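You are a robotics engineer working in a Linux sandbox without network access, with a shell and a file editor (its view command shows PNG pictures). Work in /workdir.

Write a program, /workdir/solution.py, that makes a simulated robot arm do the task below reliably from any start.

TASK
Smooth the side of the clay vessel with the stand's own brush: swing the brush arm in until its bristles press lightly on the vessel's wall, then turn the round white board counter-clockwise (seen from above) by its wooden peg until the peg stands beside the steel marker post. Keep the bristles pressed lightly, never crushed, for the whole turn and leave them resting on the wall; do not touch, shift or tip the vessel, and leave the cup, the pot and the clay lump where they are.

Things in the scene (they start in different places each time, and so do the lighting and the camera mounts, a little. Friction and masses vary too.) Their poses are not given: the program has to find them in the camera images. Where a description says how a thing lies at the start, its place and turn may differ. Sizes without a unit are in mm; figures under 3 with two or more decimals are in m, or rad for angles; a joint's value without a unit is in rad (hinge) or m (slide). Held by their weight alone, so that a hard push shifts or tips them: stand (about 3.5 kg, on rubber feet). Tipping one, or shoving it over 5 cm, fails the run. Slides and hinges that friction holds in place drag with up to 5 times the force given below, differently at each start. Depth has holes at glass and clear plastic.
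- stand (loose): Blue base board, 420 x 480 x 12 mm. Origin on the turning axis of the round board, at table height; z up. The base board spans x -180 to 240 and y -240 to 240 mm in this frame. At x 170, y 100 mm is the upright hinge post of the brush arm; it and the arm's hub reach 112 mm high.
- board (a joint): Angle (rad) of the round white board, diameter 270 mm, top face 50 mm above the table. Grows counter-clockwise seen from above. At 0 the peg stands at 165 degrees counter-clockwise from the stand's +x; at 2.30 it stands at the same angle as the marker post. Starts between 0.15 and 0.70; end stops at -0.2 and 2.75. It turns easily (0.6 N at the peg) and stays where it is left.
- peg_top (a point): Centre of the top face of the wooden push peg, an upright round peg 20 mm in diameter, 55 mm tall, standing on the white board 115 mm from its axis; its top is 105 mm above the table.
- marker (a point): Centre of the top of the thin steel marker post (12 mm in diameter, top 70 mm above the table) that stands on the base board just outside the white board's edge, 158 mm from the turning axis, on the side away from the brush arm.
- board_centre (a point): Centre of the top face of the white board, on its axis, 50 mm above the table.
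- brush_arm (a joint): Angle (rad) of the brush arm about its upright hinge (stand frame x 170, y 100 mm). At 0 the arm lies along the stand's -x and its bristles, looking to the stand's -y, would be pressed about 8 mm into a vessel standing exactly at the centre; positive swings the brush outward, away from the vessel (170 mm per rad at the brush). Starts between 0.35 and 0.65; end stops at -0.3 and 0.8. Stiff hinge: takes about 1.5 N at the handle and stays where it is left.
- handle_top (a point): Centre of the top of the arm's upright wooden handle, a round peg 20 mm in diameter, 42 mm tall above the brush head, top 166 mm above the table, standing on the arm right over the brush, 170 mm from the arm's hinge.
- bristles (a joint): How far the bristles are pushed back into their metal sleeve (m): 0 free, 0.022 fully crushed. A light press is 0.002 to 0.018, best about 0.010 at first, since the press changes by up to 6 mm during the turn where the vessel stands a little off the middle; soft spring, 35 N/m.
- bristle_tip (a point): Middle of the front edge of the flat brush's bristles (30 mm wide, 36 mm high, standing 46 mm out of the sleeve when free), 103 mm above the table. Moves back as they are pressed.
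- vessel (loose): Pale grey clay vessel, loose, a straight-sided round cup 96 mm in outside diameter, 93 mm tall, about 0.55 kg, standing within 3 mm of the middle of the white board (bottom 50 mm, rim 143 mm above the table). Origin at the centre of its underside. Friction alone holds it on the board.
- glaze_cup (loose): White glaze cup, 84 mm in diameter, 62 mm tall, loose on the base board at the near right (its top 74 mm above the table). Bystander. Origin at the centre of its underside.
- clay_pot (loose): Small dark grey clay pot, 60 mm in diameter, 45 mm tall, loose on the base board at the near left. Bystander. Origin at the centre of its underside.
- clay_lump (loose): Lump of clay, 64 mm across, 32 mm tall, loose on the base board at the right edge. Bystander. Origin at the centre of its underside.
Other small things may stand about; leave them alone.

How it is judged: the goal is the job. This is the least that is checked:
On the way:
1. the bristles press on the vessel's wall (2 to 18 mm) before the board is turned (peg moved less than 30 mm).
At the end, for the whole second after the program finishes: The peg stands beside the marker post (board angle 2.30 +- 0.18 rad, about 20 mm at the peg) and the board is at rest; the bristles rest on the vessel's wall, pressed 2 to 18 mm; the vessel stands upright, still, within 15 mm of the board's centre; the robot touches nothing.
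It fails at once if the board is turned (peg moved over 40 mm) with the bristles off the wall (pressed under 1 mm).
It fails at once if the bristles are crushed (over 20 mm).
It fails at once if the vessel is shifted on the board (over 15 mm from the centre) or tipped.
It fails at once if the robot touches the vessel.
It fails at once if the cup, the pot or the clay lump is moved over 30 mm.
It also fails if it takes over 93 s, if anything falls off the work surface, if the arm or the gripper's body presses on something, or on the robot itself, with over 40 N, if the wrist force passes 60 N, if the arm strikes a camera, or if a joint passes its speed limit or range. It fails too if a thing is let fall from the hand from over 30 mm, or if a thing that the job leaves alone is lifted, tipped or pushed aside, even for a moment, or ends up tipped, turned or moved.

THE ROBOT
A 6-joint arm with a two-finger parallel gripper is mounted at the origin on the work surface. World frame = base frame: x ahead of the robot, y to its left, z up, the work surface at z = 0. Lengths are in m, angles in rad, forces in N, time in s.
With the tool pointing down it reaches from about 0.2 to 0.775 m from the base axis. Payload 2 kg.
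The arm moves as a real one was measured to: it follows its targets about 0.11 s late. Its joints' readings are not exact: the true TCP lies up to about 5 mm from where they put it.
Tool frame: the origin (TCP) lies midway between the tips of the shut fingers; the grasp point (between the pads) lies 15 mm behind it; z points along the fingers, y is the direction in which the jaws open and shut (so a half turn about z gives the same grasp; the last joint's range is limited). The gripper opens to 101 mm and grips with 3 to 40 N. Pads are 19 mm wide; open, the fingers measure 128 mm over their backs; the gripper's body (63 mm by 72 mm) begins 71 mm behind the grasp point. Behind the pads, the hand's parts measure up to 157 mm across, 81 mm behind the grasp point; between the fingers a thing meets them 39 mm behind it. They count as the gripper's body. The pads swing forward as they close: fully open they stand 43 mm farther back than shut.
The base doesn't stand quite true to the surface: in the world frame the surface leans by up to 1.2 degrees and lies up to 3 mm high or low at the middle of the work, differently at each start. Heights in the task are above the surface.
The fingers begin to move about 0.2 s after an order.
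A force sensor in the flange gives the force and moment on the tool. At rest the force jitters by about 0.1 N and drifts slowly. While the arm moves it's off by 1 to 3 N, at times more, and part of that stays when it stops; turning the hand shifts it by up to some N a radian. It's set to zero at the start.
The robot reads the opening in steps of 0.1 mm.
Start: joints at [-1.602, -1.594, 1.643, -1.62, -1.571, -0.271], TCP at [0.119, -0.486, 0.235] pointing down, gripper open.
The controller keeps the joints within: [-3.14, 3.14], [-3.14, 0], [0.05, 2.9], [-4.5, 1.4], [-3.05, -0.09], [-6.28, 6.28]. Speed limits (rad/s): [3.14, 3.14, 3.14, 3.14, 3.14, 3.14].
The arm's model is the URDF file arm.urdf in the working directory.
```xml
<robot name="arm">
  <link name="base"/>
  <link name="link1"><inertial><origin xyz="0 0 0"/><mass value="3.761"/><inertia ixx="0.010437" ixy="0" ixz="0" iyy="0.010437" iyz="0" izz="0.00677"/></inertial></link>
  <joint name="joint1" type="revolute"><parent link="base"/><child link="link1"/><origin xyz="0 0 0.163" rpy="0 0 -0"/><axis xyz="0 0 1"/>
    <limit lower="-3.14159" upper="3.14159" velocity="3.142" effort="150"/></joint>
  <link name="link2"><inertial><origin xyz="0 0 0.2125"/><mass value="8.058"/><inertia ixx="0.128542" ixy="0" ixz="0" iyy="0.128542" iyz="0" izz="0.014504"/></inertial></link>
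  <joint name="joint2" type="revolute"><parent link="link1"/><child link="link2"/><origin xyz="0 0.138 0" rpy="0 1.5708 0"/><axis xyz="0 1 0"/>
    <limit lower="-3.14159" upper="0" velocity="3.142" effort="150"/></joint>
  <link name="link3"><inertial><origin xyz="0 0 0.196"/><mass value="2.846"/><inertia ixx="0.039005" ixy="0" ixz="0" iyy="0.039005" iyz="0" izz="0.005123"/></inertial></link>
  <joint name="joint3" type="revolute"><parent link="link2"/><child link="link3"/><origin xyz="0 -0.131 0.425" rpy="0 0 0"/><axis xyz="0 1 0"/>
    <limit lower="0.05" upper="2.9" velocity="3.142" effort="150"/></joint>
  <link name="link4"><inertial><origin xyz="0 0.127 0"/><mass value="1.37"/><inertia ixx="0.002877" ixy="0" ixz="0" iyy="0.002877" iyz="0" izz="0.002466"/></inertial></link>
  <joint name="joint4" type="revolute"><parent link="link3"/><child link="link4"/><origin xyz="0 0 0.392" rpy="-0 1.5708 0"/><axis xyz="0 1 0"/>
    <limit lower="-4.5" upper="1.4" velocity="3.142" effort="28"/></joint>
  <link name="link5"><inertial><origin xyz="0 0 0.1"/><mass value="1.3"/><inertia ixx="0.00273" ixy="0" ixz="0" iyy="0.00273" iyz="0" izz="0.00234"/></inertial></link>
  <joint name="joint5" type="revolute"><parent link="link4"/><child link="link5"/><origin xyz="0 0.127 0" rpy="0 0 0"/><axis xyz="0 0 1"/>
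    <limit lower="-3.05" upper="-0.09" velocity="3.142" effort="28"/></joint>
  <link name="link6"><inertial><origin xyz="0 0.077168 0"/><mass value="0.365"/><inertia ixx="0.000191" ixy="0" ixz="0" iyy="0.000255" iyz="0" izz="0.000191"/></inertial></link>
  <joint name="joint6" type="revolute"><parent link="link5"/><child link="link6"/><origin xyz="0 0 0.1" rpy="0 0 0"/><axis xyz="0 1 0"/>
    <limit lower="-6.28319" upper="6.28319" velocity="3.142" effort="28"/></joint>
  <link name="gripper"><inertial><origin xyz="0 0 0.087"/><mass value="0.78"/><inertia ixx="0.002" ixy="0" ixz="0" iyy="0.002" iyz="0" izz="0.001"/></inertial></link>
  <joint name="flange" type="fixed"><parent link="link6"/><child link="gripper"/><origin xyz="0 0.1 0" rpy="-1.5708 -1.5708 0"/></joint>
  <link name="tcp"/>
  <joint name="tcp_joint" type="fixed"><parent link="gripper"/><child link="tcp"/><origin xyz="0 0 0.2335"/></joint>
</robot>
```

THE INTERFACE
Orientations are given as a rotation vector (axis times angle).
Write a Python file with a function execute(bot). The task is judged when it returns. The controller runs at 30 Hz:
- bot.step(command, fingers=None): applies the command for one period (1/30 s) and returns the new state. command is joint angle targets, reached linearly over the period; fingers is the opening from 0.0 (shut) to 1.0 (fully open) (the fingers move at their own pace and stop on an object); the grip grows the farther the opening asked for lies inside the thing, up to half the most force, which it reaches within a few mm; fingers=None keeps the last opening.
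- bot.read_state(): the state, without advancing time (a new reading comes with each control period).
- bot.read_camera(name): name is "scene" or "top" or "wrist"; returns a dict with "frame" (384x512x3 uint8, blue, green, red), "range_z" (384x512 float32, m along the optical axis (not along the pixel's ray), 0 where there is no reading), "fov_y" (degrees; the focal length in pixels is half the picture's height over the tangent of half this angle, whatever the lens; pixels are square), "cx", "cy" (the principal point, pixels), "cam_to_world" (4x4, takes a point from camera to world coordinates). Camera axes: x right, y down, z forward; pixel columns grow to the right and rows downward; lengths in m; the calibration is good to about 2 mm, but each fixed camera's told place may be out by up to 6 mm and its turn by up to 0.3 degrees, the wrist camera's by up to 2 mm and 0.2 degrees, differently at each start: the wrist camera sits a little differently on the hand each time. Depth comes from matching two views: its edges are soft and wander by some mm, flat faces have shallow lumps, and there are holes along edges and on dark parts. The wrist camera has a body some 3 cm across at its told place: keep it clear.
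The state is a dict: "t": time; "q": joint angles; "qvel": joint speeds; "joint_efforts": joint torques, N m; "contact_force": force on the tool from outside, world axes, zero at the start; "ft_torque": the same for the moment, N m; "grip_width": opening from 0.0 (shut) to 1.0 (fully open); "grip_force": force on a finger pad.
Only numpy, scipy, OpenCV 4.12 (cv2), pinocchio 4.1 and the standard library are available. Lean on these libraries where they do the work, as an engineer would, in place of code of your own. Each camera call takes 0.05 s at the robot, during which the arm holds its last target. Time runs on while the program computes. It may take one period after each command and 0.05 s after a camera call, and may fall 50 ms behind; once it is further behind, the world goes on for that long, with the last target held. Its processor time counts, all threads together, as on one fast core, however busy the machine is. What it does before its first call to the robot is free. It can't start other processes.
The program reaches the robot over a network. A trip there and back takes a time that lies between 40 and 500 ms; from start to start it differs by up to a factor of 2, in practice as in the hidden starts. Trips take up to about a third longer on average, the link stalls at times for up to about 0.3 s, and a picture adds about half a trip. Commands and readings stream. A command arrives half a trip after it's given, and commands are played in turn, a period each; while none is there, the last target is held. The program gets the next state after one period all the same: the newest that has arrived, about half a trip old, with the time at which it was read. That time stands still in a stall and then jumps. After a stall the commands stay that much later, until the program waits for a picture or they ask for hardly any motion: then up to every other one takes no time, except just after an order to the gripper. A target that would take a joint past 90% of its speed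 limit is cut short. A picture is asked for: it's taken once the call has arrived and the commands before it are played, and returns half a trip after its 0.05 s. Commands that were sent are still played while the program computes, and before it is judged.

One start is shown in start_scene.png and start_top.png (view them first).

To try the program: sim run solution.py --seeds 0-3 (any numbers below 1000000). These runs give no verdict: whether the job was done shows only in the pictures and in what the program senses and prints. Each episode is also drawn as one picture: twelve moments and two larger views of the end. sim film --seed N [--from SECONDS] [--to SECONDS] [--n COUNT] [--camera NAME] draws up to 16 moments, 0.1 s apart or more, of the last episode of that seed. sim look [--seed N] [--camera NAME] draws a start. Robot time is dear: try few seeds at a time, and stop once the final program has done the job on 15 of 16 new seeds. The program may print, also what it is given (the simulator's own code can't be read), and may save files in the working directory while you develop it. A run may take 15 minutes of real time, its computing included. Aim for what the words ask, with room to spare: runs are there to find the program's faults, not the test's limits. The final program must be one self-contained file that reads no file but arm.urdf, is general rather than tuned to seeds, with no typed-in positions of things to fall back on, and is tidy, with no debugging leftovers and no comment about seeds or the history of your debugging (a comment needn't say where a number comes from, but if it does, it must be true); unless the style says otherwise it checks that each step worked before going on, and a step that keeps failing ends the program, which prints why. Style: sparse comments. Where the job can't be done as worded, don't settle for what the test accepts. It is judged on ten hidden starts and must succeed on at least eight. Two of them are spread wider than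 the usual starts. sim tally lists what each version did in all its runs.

View /workdir/start_scene.png

View /workdir/start_top.png

```bash
cd /workdir; ls -la; sim --help; sim run --help; sim look --help; nproc; python3 -c "import matplotlib; print('mpl')"
```

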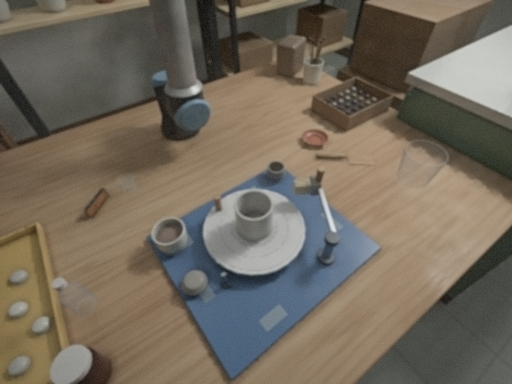

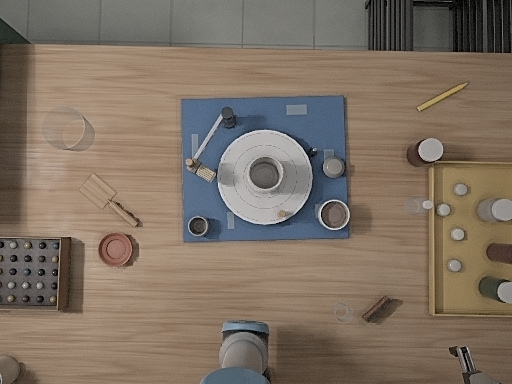

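```text
total 556
drwxr-xr-x  3 agent agent   4096 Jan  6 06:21 .
drwxr-xr-x 23 root  root    4096 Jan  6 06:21 ..
-rw-r--r--  1 agent agent   2854 Jan  1  1970 arm.urdf
drwxr-xr-x  2 agent agent   4096 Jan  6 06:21 pics
-rw-r--r--  1 agent agent 266831 Jan  1  1970 start_scene.png
-rw-r--r--  1 agent agent 280736 Jan  1  1970 start_top.png
usage: sim [-h] {run,look,film,tally} ...

positional arguments:
  {run,look,film,tally}

options:
  -h, --help            show this help message and exit
usage: sim run [-h] [--seeds SEEDS] [--film] program

positional arguments:
  program

options:
  -h, --help     show this help message and exit
  --seeds SEEDS
  --film
usage: sim look [-h] [--seed SEED] [--camera CAMERA]

options:
  -h, --help       show this help message and exit
  --seed SEED
  --camera CAMERA
4
Traceback (most recent call last):
  File "<string>", line 1, in <module>
    import matplotlib; print('mpl')
    ^^^^^^^^^^^^^^^^^
ModuleNotFoundError: No module named 'matplotlib'
```

```bash
cd /workdir; mkdir -p dev; cat > dev/cap.py <<'E'
import numpy as np, pickle, time, glob
def execute(bot):
    s=bot.read_state(); print(s)
    d={'s':s}
    for n in ('top','scene','wrist'):
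        d[n]=bot.read_camera(n); print(n,d[n]['fov_y'],d[n]['cx'],d[n]['cy'],d[n]['cam_to_world'],bot.read_state()['t'])
    k=len(glob.glob('/workdir/dev/cap_*.pkl'))
    pickle.dump(d,open(f'/workdir/dev/cap_{k}.pkl','wb'))
E
sim run dev/cap.py --seeds 0-1; ls dev pics; for s in 2 3 4 5 6 7; do sim look --seed $s --camera top; done; sim tally
```

```text
seed 0: ran (2.03 s)
  peaks (forces smoothed over 0.04 s; joint_speed as a share of its limit): {'wrist_N': 0.02, 'joint_speed': 0.0}
  printed:
    {'t': 0.0, 'q': array([-1.6023  , -1.5939  ,  1.6434  , -1.6203  , -1.5708  , -0.271308]), 'qvel': array([ 0.00030548, -0.0002672 , -0.00108519, -0.00032707, -0.00106174,
            0.00022917]), 'joint_efforts': array([-1.39620820e-01, -2.10681763e+01, -2.25291982e+01, -2.42967410e+00,
           -1.13686516e-03,  7.64433674e-03]), 'contact_force': array([0., 0., 0.]), 'ft_torque': array([-3.34623054e-05, -4.70825328e-04,  2.84807137e-04]), 'grip_force': 0.0, 'grip_width': 0.9994047619047619}
    top 47.43211592181338 251.46528170753226 198.43668343738184 [[-0.00734596 -0.99494788  0.10012366  0.4256223 ]
     [-0.99993203  0.00821525  0.00827265 -0.03847393]
     [-0.00905339 -0.10005608 -0.99494061  1.2569146 ]
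     [ 0.          0.          0.          1.        ]] 0.175
    scene 68.87358789112204 254.9732102013468 189.40538394572525 [[ 0.56510239  0.62589769 -0.53750477  0.9341846 ]
     [ 0.82493977 -0.41953981  0.3787621  -0.30199093]
     [ 0.01156167 -0.65744843 -0.75341084  0.68572937]
     [ 0.          0.          0.          1.        ]] 0.4167
    wrist 62.652929059330894 259.1972254489433 194.55954999802472 [[-9.71689591e-01 -2.15808572e-01 -9.61561179e-02  1.59941345e-01]
     [-2.36260237e-01  8.88710419e-01  3.92905702e-01 -5.71131893e-01]
     [ 6.62525547e-04  4.04500248e-01 -9.14537648e-01  4.08437214e-01]
     [ 0.00000000e+00  0.00000000e+00  0.00000000e+00  1.00000000e+00]] 0.65
seed 1: ran (2.19 s)
  peaks (forces smoothed over 0.04 s; joint_speed as a share of its limit): {'wrist_N': 0.03, 'joint_speed': 0.0}
  printed:
    {'t': 0.0, 'q': array([-1.6023  , -1.5939  ,  1.6434  , -1.6203  , -1.5708  , -0.271296]), 'qvel': array([-3.24001835e-04, -4.43979983e-05, -6.52781754e-04, -9.45628046e-05,
            1.02397128e-03,  6.21647889e-04]), 'joint_efforts': array([ 4.11432830e-01, -2.16210202e+01, -2.24823659e+01, -2.40468575e+00,
            4.71255450e-02,  1.77529262e-02]), 'contact_force': array([0., 0., 0.]), 'ft_torque': array([0.00545713, 0.00363788, 0.00205631]), 'grip_force': 0.0, 'grip_width': 0.9994047619047619}
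    top 47.43211592181338 251.46528170753226 198.43668343738184 [[-2.01174914e-02 -9.95422672e-01  9.34290640e-02  4.28827525e-01]
     [-9.99796545e-01  2.01666532e-02 -4.18013516e-04 -1.25091996e-02]
     [-1.46805140e-03 -9.34184647e-02 -9.95625851e-01  1.27718523e+00]
     [ 0.00000000e+00  0.00000000e+00  0.00000000e+00  1.00000000e+00]] 0.225
    scene 68.87358789112204 254.9732102013468 189.40538394572525 [[ 0.59967432  0.57094688 -0.56072308  0.94740016]
     [ 0.80023601 -0.43100449  0.41696218 -0.31504829]
     [-0.00361091 -0.69875231 -0.71535457  0.64135971]
     [ 0.          0.          0.          1.        ]] 0.4917
    wrist 62.652929059330894 259.1972254489433 194.55954999802472 [[-9.71689631e-01 -2.15808426e-01 -9.61560392e-02  1.59941185e-01]
     [-2.36260072e-01  8.88710516e-01  3.92905582e-01 -5.71132067e-01]
     [ 6.62548157e-04  4.04500113e-01 -9.14537708e-01  4.08437969e-01]
     [ 0.00000000e+00  0.00000000e+00  0.00000000e+00  1.00000000e+00]] 0.775
2 run
dev:
cap.py
cap_0.pkl
cap_1.pkl

pics:
picture: /workdir/pics/look_1.png
picture: /workdir/pics/look_2.png
picture: /workdir/pics/look_3.png
picture: /workdir/pics/look_4.png
picture: /workdir/pics/look_5.png
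picture: /workdir/pics/look_6.png
version 1, dev/cap.py: 2 runs, on seeds 0-1; peak wrist force 0 N, highest fall 0 mm, largest shift of a thing to be left alone 0 mm
The program as it stands hasn't run.
```

```bash
cd /workdir; cat > dev/v.py <<'E'
import cv2,numpy as np,pickle
ims=[cv2.resize(cv2.imread(f'pics/look_{i}.png'),(512,384)) for i in range(1,7)]
cv2.imwrite('dev/a.png',np.vstack([np.hstack(ims[:3]),np.hstack(ims[3:])]))
d=pickle.load(open('dev/cap_0.pkl','rb'))
def cloud(c):
    z=c['range_z'];f=192/np.tan(np.radians(c['fov_y'])/2)
    v,u=np.mgrid[:384,:512]
    P=np.dstack([(u-c['cx'])/f*z,(v-c['cy'])/f*z,z]);T=c['cam_to_world']
    return P@T[:3,:3].T+T[:3,3]
o=[]
for n in('top','scene'):
    P=cloud(d[n]);h=cv2.applyColorMap(np.clip((P[...,2]+.02)/.2*255,0,255).astype('u1'),cv2.COLORMAP_TURBO);h[d[n]['range_z']==0]=0
    sl=(slice(60,280),slice(140,400)) if n=='top' else (slice(140,360),slice(130,390))
    o.append(np.hstack([cv2.resize(x[sl],None,fx=3,fy=3,interpolation=cv2.INTER_NEAREST) for x in (d[n]['frame'],h)]))
cv2.imwrite('dev/b.png',np.vstack(o))
E
python3 dev/v.py
```

View /workdir/dev/a.png

View /workdir/dev/b.png

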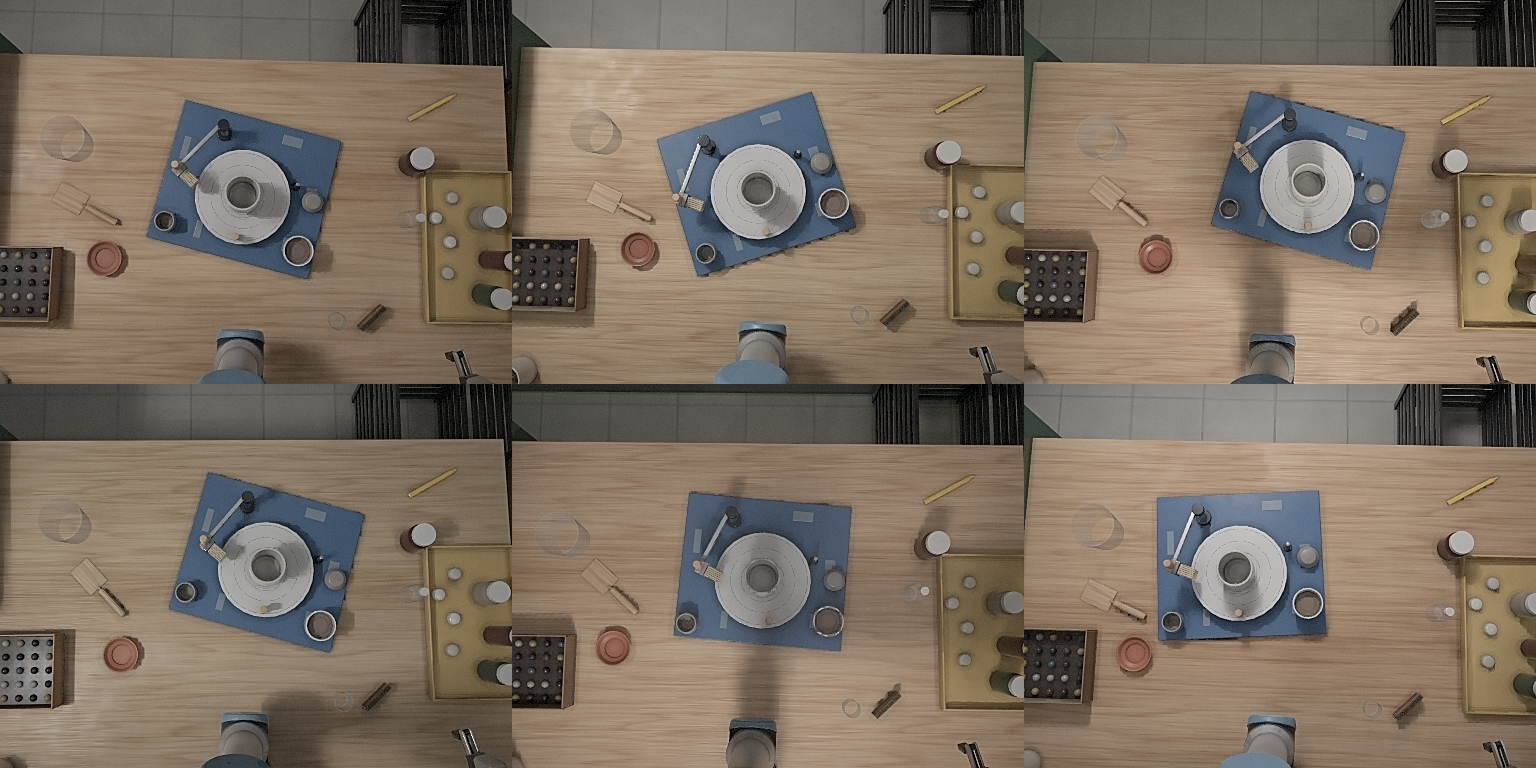

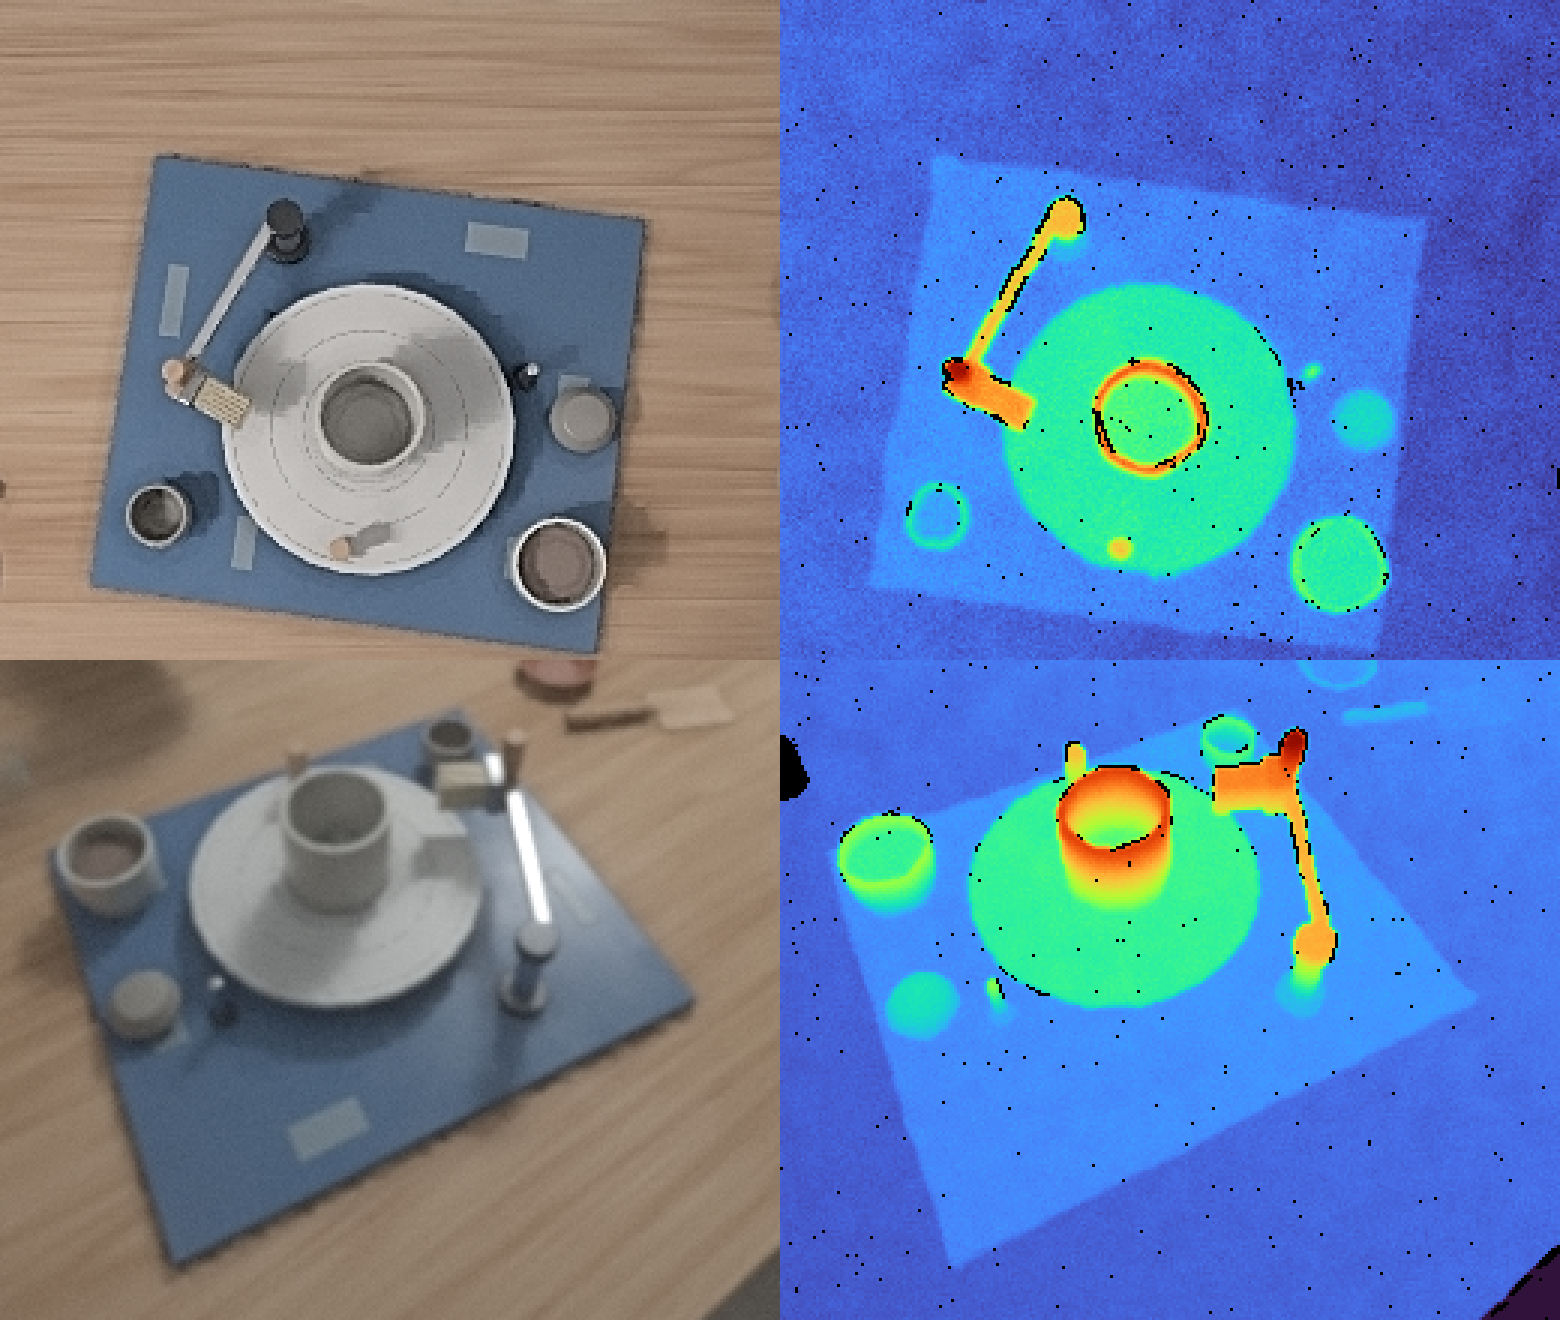

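```bash
cd /workdir; cat > dev/base.py <<'E'
import cv2
import numpy as np
import pinocchio as pin
from scipy import ndimage
from scipy.optimize import least_squares

cv2.setNumThreads(1)
DT = 1 / 30

def unit(a): return np.array([np.cos(a), np.sin(a)])
def bearing(v): return np.arctan2(v[1], v[0])
def wrap(a): return (a + np.pi) % (2 * np.pi) - np.pi
def cloud(c):
    z=c['range_z'];f=192/np.tan(np.radians(c['fov_y'])/2)
    v,u=np.mgrid[:384,:512]
    P=np.dstack([(u-c['cx'])/f*z,(v-c['cy'])/f*z,z]);T=c['cam_to_world']
    P=P@T[:3,:3].T+T[:3,3]; P[z==0]=np.nan
    return P
def plane(p):
    A=np.c_[p[:,:2],np.ones(len(p))];k=np.ones(len(p),bool)
    for t in (.02,.01,.005,.004):
        c=np.linalg.lstsq(A[k],p[k,2],rcond=None)[0];k=abs(A@c-p[:,2])<t
    return c
def coarse(c):
    P=cloud(c); p=P[::4,::4].reshape(-1,3); p=p[abs(p[:,2])<.025]; pl=plane(p)
    h=P[...,2]-P[...,:2]@pl[:2]-pl[2]
    f=c['frame'].astype(int); blue=(f[...,0]>f[...,2]+15)&(abs(h-.012)<.012)
    l,n=ndimage.label(blue); m=l==np.argmax(np.bincount(l.ravel())[1:])+1
    rect=cv2.minAreaRect(P[m][:,:2].astype('f4')); 
    r=np.linalg.norm(P[...,:2]-rect[0],axis=2)
    l,n=ndimage.label((abs(h-.05)<.008)&(r<.2)); m=l==np.argmax(np.bincount(l.ravel())[1:])+1
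    C=np.array(cv2.minEnclosingCircle(P[m][:,:2].astype('f4')*1000)[0])/1000
    r=np.linalg.norm(P[...,:2]-C,axis=2)
    H=np.median(P[(h>.15)&(h<.18)&(r>.08)&(r<.24)][:,:2],0)
    G=np.median(P[(h>.085)&(h<.115)&(abs(r-.115)<.015)&(np.linalg.norm(P[...,:2]-H,axis=2)>.1)][:,:2],0)
    return pl,rect,C,H,G
class Arm:
    def __init__(s,bot):
        s.m=pin.buildModelFromUrdf('arm.urdf');s.d=s.m.createData();s.f=s.m.getFrameId('tcp');s.bot=bot
        s.q=np.array(bot.read_state()['q'])
    def fk(s,q):
        pin.framesForwardKinematics(s.m,s.d,q);return s.d.oMf[s.f].copy()
    def ik(s,p,yaw,q):
        c,n=np.cos(yaw),np.sin(yaw);T=pin.SE3(np.array([[c,n,0],[n,-c,0],[0,0,-1.]]),np.array(p,float))
        q=q.copy()
        for i in range(100):
            e=pin.log6(s.fk(q).actInv(T)).vector
            if np.linalg.norm(e)<1e-6:return q
            J=pin.computeFrameJacobian(s.m,s.d,q,s.f)
            dq=np.linalg.solve(J.T@J+1e-6*np.eye(6),J.T@e);q+=dq*min(1,.3/abs(dq).max())
        raise RuntimeError('ik')
    def movej(s,q1,fingers=None):
        q0=s.q;n=int(max(.8,abs(q1-q0).max()*1.9/1.3)/DT)
        for u in np.arange(1,n+1)/n:
            s.q=q0+(q1-q0)*u**3*(10-15*u+6*u*u);s.bot.step(s.q,fingers)
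    def hold(s,t,fingers=None):
        for i in range(int(t/DT)):st=s.bot.step(s.q,fingers)
        return st
E
cat > dev/t.py <<'E'
import sys,pickle;sys.path.insert(0,'dev')
from base import *
for k in (0,1):
    d=pickle.load(open(f'dev/cap_{k}.pkl','rb'));print(coarse(d['top']))
class B:
    def read_state(s):return d['s']
a=Arm(B());T=a.fk(a.q);print(T,np.linalg.inv(T.homogeneous)@d['wrist']['cam_to_world'])
E
python3 dev/t.py
```

```text
(array([-0.00134926,  0.01138962,  0.00334941]), ((0.5675061345100403, -0.06240636110305786), (0.4785214960575104, 0.4187406897544861), 81.89473724365234), array([ 0.53734924, -0.06004303]), array([0.57470953, 0.10193729]), array([ 0.42665856, -0.03209137]))
(array([-0.01839294,  0.00279295,  0.00774426]), ((0.586816668510437, -0.07290562987327576), (0.4171455204486847, 0.47560915350914), 5.184916973114014), array([ 0.55782599, -0.07690995]), array([0.5602301, 0.1007023]), array([ 0.45215983, -0.11969546]))
  R =
    0.237504    -0.971386 -7.12378e-06
   -0.971386    -0.237504  2.91468e-06
-4.52321e-06   6.2277e-06           -1
  p =  0.118759 -0.485684  0.234989
 [[-1.28080096e-03 -9.14538645e-01 -4.04496509e-01  9.27834930e-02]
 [ 9.99998964e-01 -1.43682011e-03  8.21462847e-05 -1.97088127e-02]
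 [-6.56314673e-04 -4.04495985e-01  9.14539538e-01 -1.73449781e-01]
 [ 0.00000000e+00  0.00000000e+00  0.00000000e+00  1.00000000e+00]]
```

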